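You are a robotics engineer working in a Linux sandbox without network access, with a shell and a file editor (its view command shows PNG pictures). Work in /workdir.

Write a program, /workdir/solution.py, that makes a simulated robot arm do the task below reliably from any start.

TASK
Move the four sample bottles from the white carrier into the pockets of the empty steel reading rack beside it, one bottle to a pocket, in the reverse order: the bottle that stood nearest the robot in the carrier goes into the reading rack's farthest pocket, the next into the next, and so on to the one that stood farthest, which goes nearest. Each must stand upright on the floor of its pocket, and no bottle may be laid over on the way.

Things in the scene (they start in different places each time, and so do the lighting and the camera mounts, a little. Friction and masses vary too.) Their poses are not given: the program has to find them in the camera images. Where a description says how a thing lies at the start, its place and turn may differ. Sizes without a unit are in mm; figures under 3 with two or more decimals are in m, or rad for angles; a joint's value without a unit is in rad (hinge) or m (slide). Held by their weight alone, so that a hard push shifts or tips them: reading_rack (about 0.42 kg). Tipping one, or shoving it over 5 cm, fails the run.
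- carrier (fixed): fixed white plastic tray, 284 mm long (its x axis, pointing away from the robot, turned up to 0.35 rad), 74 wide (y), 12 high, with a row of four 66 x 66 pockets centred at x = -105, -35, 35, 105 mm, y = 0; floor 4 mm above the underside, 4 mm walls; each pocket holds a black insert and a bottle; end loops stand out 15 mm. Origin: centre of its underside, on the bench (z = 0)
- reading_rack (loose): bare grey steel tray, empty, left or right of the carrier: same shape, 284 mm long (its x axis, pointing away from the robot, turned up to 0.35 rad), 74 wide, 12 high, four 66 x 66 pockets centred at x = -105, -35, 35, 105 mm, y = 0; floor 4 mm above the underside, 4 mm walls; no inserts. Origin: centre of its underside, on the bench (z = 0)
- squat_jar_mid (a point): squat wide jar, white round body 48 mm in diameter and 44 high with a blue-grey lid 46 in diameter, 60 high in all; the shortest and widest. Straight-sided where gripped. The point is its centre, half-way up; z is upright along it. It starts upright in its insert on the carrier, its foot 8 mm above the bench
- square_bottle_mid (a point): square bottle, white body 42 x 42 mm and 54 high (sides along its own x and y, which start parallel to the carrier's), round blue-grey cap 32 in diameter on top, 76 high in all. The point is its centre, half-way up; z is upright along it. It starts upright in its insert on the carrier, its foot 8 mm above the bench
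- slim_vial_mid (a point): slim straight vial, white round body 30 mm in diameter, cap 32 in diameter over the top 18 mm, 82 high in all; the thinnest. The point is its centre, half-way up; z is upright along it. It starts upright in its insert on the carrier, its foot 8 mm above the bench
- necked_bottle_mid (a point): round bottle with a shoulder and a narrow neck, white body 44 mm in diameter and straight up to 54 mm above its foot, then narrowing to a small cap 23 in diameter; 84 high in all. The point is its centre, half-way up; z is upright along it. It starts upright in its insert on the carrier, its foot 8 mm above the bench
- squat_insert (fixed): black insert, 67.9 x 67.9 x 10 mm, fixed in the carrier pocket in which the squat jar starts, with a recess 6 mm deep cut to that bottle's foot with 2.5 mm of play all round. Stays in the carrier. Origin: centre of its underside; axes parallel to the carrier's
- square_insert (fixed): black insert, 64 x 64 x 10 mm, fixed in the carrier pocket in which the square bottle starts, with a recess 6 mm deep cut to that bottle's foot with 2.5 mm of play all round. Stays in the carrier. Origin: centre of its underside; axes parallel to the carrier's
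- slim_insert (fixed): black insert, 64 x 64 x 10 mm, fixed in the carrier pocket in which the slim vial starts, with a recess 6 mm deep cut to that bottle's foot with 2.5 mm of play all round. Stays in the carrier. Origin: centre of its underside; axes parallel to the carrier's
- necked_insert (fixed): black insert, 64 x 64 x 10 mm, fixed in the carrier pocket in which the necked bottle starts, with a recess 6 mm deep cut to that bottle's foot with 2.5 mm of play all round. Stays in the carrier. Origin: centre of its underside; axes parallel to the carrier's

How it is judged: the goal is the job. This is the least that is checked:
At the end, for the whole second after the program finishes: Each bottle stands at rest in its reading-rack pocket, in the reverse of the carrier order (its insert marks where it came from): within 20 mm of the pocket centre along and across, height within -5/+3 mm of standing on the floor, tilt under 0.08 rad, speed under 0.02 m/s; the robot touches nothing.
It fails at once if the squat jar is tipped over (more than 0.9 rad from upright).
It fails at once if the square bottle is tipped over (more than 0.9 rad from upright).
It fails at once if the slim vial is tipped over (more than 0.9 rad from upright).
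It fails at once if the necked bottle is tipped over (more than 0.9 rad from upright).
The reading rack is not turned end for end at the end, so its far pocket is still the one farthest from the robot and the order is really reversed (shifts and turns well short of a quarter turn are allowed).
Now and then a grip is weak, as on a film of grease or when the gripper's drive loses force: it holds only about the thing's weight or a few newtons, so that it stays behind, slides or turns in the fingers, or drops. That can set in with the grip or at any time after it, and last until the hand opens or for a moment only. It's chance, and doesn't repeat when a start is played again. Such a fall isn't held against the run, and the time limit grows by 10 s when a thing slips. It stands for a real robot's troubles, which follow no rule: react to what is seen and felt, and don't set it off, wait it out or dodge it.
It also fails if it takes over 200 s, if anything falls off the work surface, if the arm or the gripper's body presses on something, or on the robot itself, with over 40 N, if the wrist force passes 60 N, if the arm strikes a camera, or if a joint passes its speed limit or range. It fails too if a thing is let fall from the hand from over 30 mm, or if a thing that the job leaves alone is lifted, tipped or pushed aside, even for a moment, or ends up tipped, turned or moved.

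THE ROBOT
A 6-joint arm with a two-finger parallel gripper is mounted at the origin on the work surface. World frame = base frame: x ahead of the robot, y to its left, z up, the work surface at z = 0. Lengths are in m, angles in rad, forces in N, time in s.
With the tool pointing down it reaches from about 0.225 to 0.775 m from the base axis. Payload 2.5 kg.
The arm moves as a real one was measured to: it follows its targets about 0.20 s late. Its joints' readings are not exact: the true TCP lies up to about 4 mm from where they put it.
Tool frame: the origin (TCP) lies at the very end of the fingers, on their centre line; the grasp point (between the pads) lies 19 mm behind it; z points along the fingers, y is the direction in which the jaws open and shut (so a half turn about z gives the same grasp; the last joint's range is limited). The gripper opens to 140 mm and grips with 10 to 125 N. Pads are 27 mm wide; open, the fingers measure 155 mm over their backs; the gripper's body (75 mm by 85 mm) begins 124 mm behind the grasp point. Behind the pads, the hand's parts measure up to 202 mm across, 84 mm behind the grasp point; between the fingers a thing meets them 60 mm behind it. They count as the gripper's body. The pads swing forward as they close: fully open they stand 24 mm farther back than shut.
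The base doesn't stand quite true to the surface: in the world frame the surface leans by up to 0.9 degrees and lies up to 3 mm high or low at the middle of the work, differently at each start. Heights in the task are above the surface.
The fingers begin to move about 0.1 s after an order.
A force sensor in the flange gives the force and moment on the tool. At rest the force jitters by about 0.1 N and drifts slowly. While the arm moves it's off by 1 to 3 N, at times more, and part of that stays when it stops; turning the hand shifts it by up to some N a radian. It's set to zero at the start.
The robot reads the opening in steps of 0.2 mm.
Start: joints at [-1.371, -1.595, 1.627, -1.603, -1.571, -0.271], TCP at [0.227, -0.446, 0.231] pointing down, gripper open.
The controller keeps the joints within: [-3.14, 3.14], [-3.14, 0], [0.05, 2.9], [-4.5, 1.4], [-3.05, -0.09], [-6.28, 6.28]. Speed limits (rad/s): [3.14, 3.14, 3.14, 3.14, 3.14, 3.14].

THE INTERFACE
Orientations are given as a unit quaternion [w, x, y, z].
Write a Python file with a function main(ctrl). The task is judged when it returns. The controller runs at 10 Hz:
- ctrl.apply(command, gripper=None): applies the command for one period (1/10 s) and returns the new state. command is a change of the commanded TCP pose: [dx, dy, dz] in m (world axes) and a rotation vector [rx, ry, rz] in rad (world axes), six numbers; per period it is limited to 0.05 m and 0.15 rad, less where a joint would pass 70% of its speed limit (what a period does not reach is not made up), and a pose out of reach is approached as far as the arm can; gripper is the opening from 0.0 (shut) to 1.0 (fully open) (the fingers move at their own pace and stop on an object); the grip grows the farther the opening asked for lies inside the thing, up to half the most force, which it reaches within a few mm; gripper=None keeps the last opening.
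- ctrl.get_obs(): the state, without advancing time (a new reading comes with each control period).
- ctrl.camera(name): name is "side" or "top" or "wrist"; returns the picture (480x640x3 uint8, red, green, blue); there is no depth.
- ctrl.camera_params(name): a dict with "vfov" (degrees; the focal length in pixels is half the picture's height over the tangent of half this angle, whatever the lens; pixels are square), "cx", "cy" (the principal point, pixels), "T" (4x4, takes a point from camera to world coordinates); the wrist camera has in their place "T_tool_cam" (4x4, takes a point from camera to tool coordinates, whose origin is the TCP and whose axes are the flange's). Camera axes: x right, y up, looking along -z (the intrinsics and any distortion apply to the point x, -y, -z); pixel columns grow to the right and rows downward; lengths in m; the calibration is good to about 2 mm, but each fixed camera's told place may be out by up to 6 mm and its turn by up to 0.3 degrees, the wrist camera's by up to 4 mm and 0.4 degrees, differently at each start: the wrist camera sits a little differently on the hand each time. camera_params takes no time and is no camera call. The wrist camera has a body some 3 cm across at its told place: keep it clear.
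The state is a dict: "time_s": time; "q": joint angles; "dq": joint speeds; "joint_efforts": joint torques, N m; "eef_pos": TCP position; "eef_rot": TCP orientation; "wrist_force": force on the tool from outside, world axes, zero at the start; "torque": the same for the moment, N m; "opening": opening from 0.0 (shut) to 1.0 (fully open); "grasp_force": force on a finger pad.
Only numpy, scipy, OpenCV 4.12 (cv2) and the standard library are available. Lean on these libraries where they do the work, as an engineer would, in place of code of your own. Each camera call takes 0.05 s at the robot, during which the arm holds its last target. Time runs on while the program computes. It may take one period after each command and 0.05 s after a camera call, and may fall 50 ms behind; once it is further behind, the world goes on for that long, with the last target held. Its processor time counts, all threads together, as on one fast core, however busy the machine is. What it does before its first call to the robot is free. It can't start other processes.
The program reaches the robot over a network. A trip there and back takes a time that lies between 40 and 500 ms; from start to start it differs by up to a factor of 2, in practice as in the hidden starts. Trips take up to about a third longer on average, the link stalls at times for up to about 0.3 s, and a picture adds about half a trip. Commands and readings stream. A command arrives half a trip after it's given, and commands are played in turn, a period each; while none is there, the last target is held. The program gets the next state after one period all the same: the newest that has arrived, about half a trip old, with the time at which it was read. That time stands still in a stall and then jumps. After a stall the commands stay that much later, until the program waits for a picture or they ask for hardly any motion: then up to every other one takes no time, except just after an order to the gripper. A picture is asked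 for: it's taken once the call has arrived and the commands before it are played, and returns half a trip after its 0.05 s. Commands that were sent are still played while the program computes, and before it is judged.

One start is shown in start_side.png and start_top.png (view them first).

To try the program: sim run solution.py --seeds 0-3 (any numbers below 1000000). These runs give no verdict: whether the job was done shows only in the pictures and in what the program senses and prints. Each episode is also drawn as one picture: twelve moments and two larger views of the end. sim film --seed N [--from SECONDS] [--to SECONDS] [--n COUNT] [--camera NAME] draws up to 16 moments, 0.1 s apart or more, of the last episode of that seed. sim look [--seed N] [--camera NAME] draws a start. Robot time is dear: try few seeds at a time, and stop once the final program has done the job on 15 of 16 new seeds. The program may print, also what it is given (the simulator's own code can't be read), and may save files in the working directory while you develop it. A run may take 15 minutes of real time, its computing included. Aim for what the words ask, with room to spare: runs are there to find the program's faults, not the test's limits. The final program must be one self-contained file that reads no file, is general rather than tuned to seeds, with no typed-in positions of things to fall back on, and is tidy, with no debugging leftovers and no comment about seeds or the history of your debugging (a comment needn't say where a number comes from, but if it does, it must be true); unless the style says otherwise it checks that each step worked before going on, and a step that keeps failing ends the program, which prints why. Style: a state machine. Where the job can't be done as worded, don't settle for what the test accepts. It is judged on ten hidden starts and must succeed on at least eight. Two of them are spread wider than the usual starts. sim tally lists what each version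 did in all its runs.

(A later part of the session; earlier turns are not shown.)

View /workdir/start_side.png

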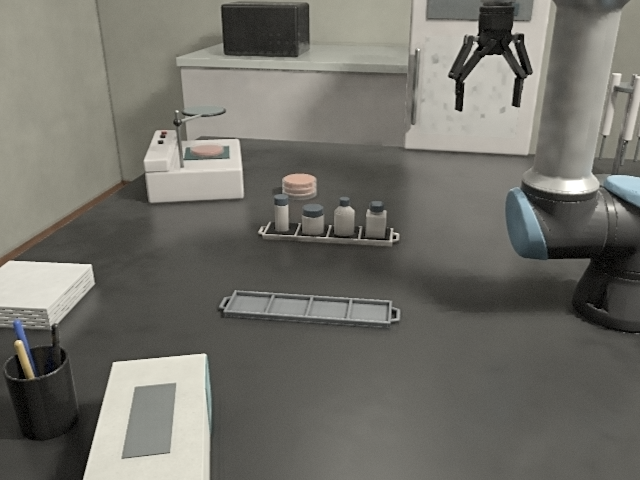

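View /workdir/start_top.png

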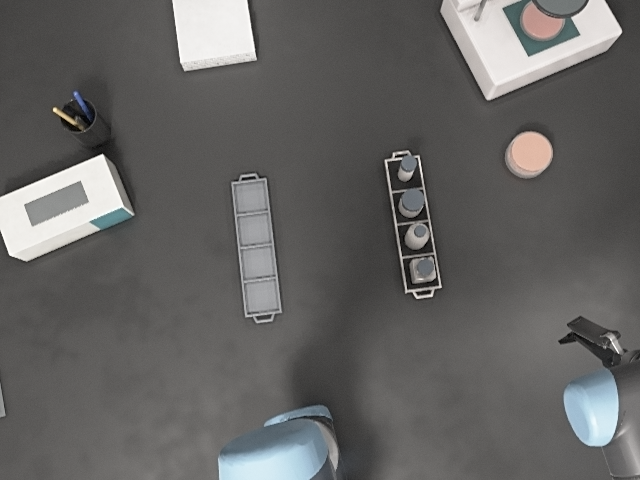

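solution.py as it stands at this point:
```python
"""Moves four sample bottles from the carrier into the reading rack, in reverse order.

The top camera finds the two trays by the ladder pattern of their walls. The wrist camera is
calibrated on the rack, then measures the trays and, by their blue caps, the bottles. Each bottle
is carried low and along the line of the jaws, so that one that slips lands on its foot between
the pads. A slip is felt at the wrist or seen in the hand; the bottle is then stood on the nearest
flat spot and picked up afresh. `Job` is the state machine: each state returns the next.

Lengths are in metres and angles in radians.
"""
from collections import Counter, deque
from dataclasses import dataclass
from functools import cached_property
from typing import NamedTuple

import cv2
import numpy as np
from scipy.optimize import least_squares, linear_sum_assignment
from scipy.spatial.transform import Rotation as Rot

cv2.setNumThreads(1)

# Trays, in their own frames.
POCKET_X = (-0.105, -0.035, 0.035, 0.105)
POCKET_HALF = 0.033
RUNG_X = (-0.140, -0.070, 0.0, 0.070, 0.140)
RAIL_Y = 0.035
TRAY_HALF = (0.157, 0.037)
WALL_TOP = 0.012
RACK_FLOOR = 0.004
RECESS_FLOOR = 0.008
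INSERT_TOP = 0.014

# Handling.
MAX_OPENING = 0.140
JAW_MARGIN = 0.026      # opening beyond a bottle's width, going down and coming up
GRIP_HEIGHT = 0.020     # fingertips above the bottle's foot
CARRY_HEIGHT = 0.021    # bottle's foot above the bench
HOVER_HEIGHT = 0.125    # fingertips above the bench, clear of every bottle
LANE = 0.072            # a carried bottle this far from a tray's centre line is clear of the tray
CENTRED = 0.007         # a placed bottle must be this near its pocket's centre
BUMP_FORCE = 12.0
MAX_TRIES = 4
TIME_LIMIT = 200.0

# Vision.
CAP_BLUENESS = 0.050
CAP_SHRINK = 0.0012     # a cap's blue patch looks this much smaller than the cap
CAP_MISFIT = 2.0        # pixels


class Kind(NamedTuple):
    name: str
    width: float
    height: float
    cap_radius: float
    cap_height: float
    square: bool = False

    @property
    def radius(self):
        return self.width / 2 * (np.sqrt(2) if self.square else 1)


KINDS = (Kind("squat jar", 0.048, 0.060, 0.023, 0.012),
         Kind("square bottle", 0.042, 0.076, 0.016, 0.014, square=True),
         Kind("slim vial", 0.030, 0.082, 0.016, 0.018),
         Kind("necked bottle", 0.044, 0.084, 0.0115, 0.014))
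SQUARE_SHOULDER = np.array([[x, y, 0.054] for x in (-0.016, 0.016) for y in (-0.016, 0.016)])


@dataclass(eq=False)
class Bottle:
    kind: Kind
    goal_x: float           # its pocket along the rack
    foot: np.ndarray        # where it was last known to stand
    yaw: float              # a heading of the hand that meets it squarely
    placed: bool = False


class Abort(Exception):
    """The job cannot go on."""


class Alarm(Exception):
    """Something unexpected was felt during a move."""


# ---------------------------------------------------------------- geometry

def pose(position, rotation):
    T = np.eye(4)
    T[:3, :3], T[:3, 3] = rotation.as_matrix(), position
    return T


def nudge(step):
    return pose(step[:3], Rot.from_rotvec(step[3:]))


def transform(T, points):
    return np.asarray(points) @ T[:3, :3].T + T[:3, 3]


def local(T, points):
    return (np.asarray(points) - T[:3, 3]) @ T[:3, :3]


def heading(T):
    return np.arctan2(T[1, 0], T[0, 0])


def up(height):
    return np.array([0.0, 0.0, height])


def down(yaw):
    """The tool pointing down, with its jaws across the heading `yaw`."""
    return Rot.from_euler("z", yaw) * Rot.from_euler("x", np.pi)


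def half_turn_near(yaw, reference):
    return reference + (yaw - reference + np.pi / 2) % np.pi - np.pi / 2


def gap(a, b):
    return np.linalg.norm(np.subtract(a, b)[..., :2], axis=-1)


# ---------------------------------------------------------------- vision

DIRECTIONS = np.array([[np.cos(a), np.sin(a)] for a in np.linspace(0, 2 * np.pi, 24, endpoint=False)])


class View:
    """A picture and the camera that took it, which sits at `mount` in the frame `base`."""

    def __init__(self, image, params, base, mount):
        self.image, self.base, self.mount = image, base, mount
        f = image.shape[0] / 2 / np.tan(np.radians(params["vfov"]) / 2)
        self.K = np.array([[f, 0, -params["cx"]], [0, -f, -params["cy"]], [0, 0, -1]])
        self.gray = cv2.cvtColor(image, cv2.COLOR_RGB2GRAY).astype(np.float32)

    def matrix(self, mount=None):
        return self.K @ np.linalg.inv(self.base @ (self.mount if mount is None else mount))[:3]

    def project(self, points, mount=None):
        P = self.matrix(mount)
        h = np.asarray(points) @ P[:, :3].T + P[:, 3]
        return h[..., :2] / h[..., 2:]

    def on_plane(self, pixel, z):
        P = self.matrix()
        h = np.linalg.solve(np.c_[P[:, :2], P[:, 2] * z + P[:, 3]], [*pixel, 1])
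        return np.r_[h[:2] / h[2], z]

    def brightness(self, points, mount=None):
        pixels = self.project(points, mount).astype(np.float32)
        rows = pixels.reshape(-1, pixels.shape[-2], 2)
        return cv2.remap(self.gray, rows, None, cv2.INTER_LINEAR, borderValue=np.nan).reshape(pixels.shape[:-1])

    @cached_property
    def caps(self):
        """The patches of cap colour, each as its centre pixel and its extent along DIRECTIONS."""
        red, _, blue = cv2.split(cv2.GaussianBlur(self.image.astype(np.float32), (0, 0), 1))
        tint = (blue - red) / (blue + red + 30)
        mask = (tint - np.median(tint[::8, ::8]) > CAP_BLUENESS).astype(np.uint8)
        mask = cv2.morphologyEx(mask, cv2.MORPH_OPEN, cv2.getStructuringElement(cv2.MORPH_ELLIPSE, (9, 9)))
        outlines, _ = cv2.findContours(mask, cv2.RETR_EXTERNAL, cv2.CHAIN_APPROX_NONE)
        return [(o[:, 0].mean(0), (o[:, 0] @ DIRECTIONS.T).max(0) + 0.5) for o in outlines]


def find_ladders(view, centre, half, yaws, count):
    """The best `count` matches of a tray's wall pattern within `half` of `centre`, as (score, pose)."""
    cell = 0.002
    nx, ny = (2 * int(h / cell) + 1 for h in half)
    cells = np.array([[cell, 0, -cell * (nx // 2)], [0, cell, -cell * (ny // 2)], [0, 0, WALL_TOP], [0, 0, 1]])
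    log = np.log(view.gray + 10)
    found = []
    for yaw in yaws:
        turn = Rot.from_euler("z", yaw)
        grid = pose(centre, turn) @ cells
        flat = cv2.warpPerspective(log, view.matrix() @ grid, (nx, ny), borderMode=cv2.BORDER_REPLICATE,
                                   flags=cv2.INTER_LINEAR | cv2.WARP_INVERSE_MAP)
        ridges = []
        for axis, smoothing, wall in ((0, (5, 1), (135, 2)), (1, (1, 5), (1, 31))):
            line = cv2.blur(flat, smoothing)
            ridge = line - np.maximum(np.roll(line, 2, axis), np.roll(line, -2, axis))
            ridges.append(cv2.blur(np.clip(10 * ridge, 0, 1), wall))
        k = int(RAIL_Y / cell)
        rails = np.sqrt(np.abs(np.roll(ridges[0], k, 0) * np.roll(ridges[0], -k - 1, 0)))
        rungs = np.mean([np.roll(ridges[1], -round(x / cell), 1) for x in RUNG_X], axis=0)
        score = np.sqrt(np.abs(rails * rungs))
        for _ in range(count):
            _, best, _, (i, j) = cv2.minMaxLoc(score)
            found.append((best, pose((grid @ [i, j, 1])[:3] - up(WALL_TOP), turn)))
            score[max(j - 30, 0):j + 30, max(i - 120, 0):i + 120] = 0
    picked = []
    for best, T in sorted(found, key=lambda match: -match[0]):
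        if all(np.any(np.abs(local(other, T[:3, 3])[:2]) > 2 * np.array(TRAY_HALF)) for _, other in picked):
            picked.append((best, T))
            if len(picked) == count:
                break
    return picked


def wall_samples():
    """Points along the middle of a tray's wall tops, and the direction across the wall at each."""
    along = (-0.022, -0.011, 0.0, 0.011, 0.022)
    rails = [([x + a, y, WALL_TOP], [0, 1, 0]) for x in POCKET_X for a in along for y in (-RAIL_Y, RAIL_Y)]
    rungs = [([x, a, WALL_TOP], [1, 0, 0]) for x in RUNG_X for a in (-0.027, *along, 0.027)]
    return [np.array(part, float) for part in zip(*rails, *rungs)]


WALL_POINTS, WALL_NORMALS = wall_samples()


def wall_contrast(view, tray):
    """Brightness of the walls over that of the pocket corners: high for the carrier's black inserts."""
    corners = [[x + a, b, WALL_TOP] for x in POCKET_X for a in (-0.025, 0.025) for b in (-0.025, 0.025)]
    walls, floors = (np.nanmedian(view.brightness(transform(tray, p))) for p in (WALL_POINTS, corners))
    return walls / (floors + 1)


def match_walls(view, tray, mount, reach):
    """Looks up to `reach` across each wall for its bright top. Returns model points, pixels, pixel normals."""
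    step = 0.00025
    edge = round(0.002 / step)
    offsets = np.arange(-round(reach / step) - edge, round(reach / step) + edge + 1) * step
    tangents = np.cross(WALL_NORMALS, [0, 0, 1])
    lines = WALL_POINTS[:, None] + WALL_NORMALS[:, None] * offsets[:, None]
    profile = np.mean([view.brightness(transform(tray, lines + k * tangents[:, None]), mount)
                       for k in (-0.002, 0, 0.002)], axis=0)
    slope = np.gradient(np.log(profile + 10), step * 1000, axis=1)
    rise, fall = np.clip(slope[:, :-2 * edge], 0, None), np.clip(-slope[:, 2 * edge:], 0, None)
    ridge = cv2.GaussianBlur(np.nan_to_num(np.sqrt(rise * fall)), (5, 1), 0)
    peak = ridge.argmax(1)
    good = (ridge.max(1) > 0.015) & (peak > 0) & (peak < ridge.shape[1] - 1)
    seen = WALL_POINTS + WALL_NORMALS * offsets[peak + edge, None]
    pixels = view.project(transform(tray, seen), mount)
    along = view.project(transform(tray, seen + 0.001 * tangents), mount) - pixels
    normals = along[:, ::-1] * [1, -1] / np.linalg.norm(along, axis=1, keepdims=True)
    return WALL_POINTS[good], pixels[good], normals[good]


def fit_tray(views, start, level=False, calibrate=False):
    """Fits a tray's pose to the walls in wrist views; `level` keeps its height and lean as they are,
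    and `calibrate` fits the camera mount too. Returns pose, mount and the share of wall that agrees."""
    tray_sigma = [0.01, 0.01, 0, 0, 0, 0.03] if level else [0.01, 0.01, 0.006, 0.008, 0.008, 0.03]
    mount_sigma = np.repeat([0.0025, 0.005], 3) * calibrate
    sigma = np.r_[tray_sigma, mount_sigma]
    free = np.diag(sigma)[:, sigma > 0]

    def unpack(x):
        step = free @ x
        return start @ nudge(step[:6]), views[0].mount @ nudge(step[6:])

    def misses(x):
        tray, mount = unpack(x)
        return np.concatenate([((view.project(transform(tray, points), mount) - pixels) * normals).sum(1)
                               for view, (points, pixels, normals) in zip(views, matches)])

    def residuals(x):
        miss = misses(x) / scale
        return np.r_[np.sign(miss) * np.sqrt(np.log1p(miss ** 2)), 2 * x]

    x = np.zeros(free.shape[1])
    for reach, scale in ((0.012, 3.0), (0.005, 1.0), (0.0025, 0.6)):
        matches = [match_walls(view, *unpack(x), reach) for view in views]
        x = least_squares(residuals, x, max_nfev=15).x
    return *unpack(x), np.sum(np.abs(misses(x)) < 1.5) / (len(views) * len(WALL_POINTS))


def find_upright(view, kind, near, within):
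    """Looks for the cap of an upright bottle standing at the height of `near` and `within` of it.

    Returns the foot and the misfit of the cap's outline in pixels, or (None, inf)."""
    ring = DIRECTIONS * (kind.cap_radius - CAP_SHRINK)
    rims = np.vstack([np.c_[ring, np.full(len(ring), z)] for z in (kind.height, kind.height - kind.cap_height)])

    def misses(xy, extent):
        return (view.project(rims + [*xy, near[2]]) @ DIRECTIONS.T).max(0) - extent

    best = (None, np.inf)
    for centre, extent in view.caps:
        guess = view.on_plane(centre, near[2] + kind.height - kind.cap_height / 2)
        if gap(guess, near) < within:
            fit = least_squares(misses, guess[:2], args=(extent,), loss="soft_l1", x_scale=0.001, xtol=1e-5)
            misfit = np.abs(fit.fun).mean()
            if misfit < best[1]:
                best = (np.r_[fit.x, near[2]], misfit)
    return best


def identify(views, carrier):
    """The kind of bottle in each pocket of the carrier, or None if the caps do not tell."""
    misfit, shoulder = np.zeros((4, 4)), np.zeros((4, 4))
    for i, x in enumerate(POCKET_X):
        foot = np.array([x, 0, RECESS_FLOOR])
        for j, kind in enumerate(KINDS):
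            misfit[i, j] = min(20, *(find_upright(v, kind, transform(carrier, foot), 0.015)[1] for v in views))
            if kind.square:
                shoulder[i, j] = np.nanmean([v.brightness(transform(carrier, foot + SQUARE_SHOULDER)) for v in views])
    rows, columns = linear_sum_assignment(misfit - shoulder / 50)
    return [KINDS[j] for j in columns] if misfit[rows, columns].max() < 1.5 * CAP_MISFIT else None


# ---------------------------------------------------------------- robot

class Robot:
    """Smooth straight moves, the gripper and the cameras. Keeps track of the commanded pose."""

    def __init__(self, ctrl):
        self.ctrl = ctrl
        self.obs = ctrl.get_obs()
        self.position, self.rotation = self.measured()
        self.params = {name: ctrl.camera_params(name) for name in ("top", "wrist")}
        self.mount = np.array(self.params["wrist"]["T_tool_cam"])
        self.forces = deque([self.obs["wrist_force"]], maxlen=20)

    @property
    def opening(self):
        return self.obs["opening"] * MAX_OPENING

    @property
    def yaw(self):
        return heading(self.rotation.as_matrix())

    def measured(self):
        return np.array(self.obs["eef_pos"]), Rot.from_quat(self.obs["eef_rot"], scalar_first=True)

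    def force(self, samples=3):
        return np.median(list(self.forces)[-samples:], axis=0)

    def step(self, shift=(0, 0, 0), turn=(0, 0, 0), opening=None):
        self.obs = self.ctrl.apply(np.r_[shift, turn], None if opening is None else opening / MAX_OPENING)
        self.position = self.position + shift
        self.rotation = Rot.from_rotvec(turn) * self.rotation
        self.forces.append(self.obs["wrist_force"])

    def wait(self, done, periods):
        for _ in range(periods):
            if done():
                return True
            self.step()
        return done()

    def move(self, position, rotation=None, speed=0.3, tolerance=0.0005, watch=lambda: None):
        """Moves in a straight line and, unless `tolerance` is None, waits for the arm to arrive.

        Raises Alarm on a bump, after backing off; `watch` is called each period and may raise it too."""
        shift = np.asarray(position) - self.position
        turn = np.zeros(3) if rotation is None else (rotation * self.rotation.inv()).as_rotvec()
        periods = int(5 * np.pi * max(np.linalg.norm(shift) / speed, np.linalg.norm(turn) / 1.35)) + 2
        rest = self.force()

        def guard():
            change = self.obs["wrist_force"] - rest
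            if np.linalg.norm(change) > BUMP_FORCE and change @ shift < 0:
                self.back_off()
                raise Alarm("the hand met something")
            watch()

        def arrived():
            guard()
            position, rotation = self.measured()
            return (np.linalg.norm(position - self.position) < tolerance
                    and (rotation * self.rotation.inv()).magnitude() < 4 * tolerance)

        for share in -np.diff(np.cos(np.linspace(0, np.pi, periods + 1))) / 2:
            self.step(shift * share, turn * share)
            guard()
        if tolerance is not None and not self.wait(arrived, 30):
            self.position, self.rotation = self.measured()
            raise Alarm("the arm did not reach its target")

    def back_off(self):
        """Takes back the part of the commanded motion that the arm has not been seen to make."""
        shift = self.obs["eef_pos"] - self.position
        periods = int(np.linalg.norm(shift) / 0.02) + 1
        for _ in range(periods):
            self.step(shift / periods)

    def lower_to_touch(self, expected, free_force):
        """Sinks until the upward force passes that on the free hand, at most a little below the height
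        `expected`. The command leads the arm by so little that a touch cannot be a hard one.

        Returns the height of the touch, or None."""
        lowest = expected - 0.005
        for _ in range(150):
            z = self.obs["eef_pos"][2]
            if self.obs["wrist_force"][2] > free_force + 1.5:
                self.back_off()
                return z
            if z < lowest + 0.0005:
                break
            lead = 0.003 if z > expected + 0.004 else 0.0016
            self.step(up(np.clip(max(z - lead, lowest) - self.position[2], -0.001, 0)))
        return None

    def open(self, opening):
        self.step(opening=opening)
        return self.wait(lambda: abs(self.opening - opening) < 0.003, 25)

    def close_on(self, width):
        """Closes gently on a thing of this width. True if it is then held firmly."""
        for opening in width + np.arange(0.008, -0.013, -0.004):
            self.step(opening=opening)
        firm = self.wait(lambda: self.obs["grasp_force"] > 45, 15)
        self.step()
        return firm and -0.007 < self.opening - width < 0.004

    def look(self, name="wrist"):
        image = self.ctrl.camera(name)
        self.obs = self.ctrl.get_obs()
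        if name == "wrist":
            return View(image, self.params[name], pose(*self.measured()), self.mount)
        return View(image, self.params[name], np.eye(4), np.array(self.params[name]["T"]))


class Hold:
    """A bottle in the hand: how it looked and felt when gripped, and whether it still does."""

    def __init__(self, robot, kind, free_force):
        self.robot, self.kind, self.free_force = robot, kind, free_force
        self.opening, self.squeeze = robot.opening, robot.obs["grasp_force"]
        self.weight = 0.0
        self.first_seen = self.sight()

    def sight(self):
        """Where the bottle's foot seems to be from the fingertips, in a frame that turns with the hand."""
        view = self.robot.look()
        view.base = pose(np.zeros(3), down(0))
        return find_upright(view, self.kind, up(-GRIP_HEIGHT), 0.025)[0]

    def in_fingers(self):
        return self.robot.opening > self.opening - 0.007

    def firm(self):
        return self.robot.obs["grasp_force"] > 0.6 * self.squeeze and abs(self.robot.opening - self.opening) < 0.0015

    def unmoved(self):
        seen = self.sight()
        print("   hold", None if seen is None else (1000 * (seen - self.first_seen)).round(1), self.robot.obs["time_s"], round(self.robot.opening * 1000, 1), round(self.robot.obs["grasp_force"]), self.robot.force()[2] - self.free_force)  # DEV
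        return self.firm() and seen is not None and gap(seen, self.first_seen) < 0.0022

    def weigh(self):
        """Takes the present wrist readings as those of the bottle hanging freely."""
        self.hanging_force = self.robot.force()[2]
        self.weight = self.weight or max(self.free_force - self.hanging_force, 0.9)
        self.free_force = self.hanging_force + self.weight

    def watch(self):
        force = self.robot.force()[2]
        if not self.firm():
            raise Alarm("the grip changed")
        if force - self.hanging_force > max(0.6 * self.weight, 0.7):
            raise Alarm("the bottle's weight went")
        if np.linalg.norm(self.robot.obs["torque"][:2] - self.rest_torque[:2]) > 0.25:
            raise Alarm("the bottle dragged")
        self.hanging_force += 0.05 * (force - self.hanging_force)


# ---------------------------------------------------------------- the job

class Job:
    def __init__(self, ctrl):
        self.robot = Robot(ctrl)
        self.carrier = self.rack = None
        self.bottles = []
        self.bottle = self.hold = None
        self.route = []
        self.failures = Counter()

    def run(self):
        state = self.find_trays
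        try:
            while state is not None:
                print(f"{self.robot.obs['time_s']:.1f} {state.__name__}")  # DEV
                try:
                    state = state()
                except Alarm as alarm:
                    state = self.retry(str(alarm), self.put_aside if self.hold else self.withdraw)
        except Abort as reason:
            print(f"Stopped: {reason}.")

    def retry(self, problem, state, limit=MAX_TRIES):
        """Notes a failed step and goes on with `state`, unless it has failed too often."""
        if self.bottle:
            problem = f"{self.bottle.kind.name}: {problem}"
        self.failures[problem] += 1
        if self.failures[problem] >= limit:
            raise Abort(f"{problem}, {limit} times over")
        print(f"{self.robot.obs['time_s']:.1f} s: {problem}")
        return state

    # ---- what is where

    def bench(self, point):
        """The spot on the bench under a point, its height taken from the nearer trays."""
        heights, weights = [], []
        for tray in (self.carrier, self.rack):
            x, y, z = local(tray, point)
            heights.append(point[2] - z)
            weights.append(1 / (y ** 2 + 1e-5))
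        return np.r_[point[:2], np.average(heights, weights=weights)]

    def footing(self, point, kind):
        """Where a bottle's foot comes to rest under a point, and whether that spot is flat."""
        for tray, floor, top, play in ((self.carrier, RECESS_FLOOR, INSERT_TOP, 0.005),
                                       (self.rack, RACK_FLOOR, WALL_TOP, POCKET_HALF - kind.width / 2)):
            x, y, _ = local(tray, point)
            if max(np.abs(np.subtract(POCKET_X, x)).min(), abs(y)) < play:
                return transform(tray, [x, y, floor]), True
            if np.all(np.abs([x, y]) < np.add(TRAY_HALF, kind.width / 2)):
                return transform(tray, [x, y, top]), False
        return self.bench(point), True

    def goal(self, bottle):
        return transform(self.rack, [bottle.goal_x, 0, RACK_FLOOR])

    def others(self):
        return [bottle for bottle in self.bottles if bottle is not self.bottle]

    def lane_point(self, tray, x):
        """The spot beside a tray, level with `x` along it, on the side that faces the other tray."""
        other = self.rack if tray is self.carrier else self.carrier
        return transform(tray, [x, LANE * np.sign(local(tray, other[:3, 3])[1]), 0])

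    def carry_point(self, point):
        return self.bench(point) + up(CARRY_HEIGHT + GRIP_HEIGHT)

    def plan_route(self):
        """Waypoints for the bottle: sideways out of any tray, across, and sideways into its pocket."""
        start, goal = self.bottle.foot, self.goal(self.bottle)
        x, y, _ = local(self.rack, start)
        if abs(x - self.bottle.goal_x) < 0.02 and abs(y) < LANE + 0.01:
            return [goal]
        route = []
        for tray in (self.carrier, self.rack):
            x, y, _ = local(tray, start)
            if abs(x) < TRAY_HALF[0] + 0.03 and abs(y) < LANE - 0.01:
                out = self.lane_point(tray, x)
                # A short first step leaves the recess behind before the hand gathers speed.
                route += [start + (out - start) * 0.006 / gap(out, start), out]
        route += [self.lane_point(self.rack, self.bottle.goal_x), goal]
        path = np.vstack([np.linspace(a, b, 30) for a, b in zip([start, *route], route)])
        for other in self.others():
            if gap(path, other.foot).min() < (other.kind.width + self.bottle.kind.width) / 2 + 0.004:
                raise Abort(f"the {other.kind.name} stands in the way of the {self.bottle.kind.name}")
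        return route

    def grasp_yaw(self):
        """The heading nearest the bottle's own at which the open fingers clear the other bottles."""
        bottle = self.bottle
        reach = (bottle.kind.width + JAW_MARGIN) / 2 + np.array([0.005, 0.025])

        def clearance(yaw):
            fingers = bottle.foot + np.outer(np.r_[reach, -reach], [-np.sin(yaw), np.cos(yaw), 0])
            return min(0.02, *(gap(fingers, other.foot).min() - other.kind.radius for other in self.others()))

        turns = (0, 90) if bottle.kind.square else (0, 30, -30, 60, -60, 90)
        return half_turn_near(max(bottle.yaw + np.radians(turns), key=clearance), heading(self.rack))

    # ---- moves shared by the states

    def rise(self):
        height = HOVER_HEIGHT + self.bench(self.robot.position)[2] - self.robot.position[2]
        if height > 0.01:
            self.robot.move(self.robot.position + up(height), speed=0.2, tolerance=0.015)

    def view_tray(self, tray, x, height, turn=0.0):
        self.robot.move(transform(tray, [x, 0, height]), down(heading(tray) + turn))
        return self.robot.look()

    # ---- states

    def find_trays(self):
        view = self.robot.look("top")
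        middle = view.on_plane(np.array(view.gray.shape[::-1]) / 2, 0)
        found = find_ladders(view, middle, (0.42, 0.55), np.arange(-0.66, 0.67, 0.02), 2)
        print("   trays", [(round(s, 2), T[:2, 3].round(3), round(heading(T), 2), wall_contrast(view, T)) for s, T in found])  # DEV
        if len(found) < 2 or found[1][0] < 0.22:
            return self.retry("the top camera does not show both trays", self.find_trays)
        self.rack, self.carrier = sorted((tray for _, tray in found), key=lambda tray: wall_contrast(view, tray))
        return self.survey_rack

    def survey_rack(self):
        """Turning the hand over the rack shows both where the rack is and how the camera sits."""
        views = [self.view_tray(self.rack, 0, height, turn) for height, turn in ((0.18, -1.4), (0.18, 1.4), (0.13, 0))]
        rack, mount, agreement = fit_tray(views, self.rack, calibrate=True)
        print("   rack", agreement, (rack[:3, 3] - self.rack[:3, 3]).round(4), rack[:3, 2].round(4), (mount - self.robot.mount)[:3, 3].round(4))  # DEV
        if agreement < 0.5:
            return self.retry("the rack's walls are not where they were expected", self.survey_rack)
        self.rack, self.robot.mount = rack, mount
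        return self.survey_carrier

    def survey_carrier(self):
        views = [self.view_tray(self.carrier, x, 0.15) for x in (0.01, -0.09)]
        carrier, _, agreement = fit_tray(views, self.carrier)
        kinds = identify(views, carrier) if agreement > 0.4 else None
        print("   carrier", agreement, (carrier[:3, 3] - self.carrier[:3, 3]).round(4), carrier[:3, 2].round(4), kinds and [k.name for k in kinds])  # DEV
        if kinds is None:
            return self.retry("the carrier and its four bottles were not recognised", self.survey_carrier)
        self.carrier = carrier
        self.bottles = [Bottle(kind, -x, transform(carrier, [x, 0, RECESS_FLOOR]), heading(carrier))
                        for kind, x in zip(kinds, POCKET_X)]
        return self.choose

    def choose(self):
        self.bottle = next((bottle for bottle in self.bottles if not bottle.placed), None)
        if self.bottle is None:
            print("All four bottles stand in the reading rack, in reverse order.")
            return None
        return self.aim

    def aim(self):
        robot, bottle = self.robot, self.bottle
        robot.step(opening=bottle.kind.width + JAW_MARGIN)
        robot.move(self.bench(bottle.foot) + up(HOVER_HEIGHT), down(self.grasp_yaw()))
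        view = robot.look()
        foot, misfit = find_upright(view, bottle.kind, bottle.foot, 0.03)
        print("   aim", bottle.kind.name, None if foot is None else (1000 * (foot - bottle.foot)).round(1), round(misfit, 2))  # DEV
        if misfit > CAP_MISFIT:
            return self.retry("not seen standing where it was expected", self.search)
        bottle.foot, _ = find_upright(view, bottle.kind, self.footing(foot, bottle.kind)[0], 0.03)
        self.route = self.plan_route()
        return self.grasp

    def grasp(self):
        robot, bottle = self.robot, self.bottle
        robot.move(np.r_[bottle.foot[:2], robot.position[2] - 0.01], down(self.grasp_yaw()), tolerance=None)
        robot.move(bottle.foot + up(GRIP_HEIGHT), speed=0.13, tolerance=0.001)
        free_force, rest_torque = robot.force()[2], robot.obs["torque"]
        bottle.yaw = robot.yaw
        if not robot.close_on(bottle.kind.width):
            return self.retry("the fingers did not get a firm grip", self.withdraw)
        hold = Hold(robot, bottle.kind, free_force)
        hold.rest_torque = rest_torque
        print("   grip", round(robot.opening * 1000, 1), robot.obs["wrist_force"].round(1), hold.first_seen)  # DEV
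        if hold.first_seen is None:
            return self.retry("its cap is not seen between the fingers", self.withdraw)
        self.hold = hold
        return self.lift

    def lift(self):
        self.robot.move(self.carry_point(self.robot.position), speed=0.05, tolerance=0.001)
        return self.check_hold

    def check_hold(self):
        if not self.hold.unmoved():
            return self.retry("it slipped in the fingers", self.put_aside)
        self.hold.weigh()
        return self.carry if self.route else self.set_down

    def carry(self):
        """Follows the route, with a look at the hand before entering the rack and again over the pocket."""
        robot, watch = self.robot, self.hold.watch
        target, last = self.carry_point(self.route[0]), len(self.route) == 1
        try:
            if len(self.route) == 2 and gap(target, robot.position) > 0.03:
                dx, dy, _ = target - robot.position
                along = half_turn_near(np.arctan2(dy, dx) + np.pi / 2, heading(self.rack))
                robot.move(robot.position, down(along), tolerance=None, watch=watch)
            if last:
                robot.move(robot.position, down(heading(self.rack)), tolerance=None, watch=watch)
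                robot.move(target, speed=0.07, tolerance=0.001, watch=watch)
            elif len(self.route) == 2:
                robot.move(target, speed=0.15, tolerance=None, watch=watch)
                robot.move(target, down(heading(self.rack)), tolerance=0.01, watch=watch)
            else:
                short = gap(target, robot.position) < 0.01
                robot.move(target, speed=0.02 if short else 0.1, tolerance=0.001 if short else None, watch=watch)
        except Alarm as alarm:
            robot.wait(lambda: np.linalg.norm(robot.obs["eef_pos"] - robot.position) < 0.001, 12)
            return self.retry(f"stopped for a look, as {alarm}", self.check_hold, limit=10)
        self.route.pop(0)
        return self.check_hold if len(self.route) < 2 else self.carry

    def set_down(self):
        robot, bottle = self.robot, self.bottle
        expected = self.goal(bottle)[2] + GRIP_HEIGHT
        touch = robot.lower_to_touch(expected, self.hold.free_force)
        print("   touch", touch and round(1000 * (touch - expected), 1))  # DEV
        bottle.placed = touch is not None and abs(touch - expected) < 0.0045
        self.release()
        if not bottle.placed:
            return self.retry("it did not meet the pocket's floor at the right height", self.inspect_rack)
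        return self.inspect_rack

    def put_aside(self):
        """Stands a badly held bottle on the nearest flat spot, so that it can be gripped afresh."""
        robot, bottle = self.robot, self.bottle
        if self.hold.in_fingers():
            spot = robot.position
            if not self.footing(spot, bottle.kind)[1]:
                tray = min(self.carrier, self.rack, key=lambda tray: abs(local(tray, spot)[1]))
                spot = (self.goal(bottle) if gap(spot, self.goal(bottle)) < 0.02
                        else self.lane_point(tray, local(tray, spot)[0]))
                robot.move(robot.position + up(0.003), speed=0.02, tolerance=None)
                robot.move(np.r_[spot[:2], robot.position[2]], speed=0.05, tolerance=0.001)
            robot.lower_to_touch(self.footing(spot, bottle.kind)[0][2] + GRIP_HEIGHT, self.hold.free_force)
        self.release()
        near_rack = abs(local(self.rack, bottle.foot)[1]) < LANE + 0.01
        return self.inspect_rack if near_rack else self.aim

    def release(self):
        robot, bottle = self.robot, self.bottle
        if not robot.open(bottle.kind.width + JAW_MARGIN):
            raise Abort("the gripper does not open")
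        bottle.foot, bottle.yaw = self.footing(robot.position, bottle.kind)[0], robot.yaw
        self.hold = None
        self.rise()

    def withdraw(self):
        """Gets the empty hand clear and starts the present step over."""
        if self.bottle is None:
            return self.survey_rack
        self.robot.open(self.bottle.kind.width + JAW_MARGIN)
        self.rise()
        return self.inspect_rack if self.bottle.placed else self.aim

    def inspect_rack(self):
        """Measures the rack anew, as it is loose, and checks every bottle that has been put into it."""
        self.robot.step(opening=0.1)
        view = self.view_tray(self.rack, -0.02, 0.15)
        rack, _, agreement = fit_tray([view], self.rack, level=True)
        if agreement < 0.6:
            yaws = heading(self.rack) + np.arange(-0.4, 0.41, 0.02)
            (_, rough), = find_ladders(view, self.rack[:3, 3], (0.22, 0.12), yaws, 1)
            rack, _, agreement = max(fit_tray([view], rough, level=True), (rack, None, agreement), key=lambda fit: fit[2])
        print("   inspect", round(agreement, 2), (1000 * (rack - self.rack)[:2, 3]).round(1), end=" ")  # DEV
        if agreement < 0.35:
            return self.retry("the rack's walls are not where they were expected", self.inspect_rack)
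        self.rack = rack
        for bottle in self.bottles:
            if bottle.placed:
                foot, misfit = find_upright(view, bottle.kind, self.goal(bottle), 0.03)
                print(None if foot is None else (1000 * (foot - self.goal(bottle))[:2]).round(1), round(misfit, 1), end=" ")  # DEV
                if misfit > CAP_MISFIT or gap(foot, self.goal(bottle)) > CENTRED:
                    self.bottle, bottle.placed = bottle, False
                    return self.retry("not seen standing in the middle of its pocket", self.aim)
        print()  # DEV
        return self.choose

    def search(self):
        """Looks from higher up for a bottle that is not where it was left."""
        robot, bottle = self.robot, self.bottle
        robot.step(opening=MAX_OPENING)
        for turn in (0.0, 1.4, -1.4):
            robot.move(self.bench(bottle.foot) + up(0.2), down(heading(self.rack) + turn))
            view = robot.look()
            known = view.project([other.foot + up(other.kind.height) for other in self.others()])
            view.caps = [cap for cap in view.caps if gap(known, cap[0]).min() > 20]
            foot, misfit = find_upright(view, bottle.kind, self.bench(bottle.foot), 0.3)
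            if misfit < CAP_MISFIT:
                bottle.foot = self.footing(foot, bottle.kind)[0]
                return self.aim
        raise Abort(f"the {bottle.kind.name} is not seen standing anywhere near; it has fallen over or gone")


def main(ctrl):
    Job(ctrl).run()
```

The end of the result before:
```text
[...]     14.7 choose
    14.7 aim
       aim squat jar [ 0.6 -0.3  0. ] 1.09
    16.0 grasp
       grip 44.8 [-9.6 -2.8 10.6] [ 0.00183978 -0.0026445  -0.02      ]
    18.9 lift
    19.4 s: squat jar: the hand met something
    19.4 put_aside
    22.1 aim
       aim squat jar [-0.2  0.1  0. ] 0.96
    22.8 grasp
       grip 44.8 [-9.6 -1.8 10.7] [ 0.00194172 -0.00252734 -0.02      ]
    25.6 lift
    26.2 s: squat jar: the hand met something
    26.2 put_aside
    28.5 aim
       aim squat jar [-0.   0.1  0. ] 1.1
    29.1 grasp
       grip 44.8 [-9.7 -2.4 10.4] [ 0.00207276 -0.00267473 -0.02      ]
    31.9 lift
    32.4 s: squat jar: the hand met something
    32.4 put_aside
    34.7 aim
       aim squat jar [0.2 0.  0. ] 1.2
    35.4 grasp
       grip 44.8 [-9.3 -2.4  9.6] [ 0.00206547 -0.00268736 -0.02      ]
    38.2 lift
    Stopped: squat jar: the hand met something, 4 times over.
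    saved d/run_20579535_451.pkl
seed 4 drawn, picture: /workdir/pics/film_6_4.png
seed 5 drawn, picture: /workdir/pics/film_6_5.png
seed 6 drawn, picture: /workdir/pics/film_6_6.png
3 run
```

```bash
cd /workdir; cat > t4.py <<'E'
import cv2,numpy as np,pickle,sys
a=[];b=[]
for f,ks in(('d/run_20569119_451.pkl',(3,4,5)),('d/run_20579535_451.pkl',(4,5,6,7)),('d/run_20620368_451.pkl',(12,))):
    D=pickle.load(open(f,'rb')); print(D['P']['wrist']['cx'],D['P']['wrist']['cy'],D['P']['wrist']['T_tool_cam'][:3,3])
    for k in ks:
        im=D['pics'][k][1]; I=cv2.GaussianBlur(im.astype(np.float32),(0,0),1)
        bl=(I[...,2]-I[...,0])/(I[...,2]+I[...,0]+30)
        bl-=np.median(bl)
        s=np.s_[0:450,260:420]
        v=im[...,::-1].copy(); cs,_=cv2.findContours((bl>.05).astype(np.uint8),0,1); cv2.drawContours(v,cs,-1,(0,0,255))
        a.append(v[s]); b.append(cv2.applyColorMap(np.clip((bl[s]+.04)/.2*255,0,255).astype(np.uint8),cv2.COLORMAP_TURBO))
cv2.imwrite('m.png',cv2.resize(np.vstack([np.hstack(a),np.hstack(b)]),None,fx=1.5,fy=1.5))
E
python3 t4.py
```

View /workdir/m.png

```text
321.45546961897855 239.05303609753796 [ 0.08060224 -0.01561226 -0.22357814]
321.45546961897855 239.05303609753796 [ 0.08060475 -0.01561222 -0.22357921]
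321.45546961897855 239.05303609753796 [ 0.08061009 -0.01561348 -0.22357576]
```

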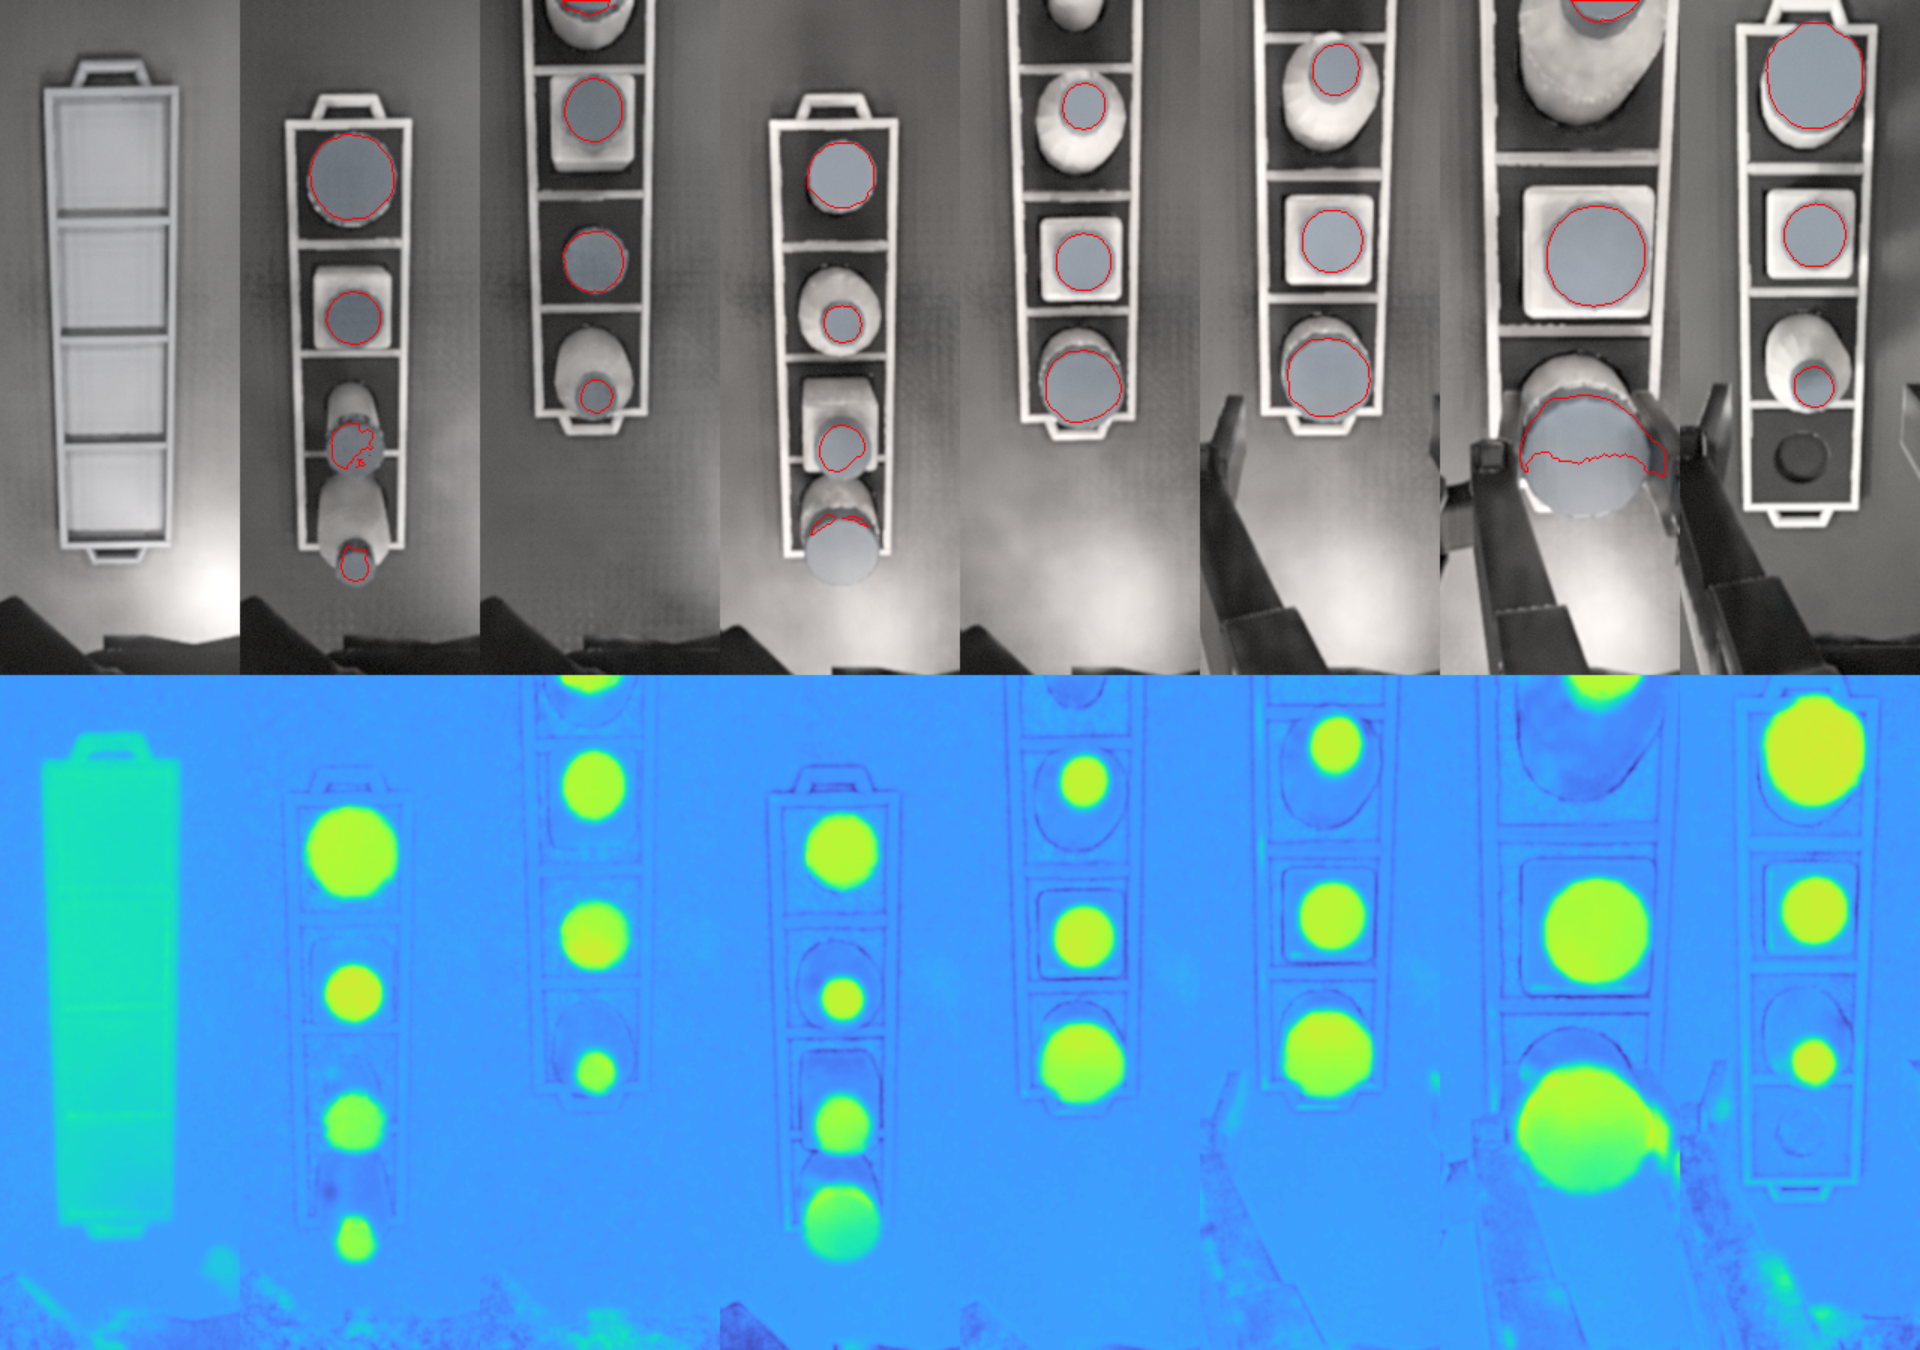

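```bash
cd /workdir; python3 - <<'E'
s=open('solution.py').read()
def between(a,b,new):
    global s
    i=s.index(a); j=s.index(b,i); s=s[:i]+new+s[j:]
between('    def brightness(','def find_ladders','''    def brightness(self, points, mount=None):
        return sample(self.gray, self.project(points, mount), np.nan)

    @cached_property
    def tint_slope(self):
        """How the blueness of the picture grows per pixel, to the right and downward."""
        red, _, blue = cv2.split(cv2.GaussianBlur(self.image.astype(np.float32), (0, 0), 1.2))
        tint = (blue - red) / (blue + red + 30)
        return cv2.merge([cv2.Sobel(tint, cv2.CV_32F, *order, scale=1 / 8) for order in ((1, 0), (0, 1))])

    def tint_fall(self, pixels):
        """How steeply blueness falls along each of DIRECTIONS at that direction's row of pixels."""
        return -np.einsum("dpk,dk->dp", sample(self.tint_slope, pixels, 0), DIRECTIONS)


def sample(picture, pixels, outside):
    return cv2.remap(picture, pixels.astype(np.float32), None, cv2.INTER_LINEAR, borderValue=outside)


''')
s=s.replace('''        return sample(self.gray, self.project(points, mount), np.nan)''','''        pixels = self.project(points, mount)
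        return sample(self.gray, pixels.reshape(-1, *pixels.shape[-2:]), np.nan).reshape(pixels.shape[:-1])''')
s=s.replace('2 * np.pi, 24,','2 * np.pi, 32,')
between('def find_upright','# ---------------------------------------------------------------- robot','''def find_upright(view, kind, near, within):
    """Looks for the cap of an upright bottle standing at the height of `near` and `within` of it.

    Returns the foot, and the share of the cap's outline that lies on the edge of a blue patch."""
    ring = DIRECTIONS * (kind.cap_radius - CAP_SHRINK)
    rims = np.vstack([np.c_[ring, np.full(len(ring), z)] for z in (kind.height, kind.height - kind.cap_height)])
    pixels = view.project(rims + near)
    outline = rims[(pixels @ DIRECTIONS.T).argmax(0)]

    steps = np.arange(-within, within + 1e-6, 0.0015)
    feet = near + np.array([[x, y, 0] for x in steps for y in steps])
    fall = view.tint_fall(view.project(outline[:, None] + feet))
    foot = feet[np.tanh(fall / (3 * CAP_EDGE)).sum(0).argmax()]

    def extent(xy):
        return (view.project(rims + [*xy, near[2]]) @ DIRECTIONS.T).max(0)

    offsets = np.arange(-5, 5.1, 0.25)
    pixels = view.project(rims + foot)
    fall = view.tint_fall(pixels[(pixels @ DIRECTIONS.T).argmax(0), None] + DIRECTIONS[:, None] * offsets[:, None])
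    edges, strong = extent(foot[:2]) + offsets[fall.argmax(1)], fall.max(1) > CAP_EDGE
    if strong.sum() < 6:
        return foot, 0.0
    fit = least_squares(lambda xy: (extent(xy) - edges)[strong], foot[:2], loss="cauchy", x_scale=0.001, xtol=1e-5)
    return np.r_[fit.x, near[2]], np.sum(np.abs(fit.fun) < 2.2) / len(DIRECTIONS)


def identify(views, carrier):
    """The kind of bottle in each pocket of the carrier, or None if the caps do not tell."""
    match, shoulder = np.zeros((4, 4)), np.zeros((4, 4))
    for i, x in enumerate(POCKET_X):
        foot = np.array([x, 0, RECESS_FLOOR])
        for j, kind in enumerate(KINDS):
            match[i, j] = max(find_upright(view, kind, transform(carrier, foot), 0.0045)[1] for view in views)
            if kind.square:
                shoulder[i, j] = np.nanmean([v.brightness(transform(carrier, foot + SQUARE_SHOULDER)) for v in views])
    rows, columns = linear_sum_assignment(match + shoulder / 200, maximize=True)
    print("   match", match.round(2).tolist(), shoulder[:, 1].round())  # DEV
    return [KINDS[j] for j in columns] if match[rows, columns].min() > CAP_MATCH else None


''')
between('CAP_BLUENESS','\n\nclass Kind','''CAP_EDGE = 0.002        # least fall of blueness per pixel at a cap's edge
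CAP_SHRINK = 0.0007     # a cap's blue patch looks this much smaller than the cap
CAP_MATCH = 0.5         # share of a cap's outline that must be seen
''')
open('solution.py','w').write(s)
E
cat > t5.py <<'E'
from solution import *
import solution as S
import pickle,glob,time,sys
np.set_printoptions(precision=1,suppress=True,linewidth=200)
for f in sorted(glob.glob('d/run*')):
    D=pickle.load(open(f,'rb')); P=D['P']; print(f)
    pics=[p for p in D['pics'] if p[0]=='wrist']
    def W(k,m=P['wrist']['T_tool_cam']):
        n,im,o=pics[k]; return View(im,P['wrist'],pose(o['eef_pos'],Rot.from_quat(o['eef_rot'],scalar_first=True)),m)
    top=View(D['pics'][0][1],P['top'],np.eye(4),P['top']['T'])
    L=[T for s,T in find_ladders(top,[.52,0,0],(.4,.5),np.arange(-.6,.61,.02),2)]
    rack,car=sorted(L,key=lambda T:wall_contrast(top,T))
    rack,m,q=fit_tray([W(k) for k in(0,1,2)],rack,calibrate=True)
    V=[W(k,m) for k in(3,4)]
    car,_,q=fit_tray(V,car); t=time.time()
    K=identify(V,car); print([k.name for k in K],time.time()-t)
    for k in range(5,len(pics)):
        o=pics[k][2]; v=W(k,m)
        if o['grasp_force']>20:
            w=o['opening']*.14; kind=KINDS[int(np.argmin(np.abs(np.array([.0448,.0402,.0305,.0415])-w)))]
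            v.base=pose(np.zeros(3),down(0)); ft,q=find_upright(v,kind,up(-.02),.02); print('   hand',kind.name,ft[:2]*1000,round(q,2))
        elif o['eef_pos'][2]>.1:
            for T,z,KK in((car,.008,K),(rack,.004,K[::-1])):
                l=local(T,o['eef_pos'])
                if abs(l[1])<.02:
                    r=[find_upright(v,kind,transform(T,[x,0,z]),.03) for x,kind in zip(POCKET_X,KK)]
                    print('  ',z,round(l[0],2),[(str((local(T,a)[:2]-[x,0])*1000),round(float(q),2)) for (a,q),x in zip(r,POCKET_X)])
E
python3 t5.py
```

```text
d/run_20162773_451.pkl
   match [[0.97, 0.47, 0.5, 0.31], [0.44, 0.47, 0.41, 1.0], [0.53, 1.0, 0.72, 0.44], [0.47, 0.47, 0.5, 0.34]] [150. 153. 226.  57.]
Traceback (most recent call last):
  File "/workdir/t5.py", line 16, in <module>
    K=identify(V,car); print([k.name for k in K],time.time()-t)
                                              ^
TypeError: 'NoneType' object is not iterable
```

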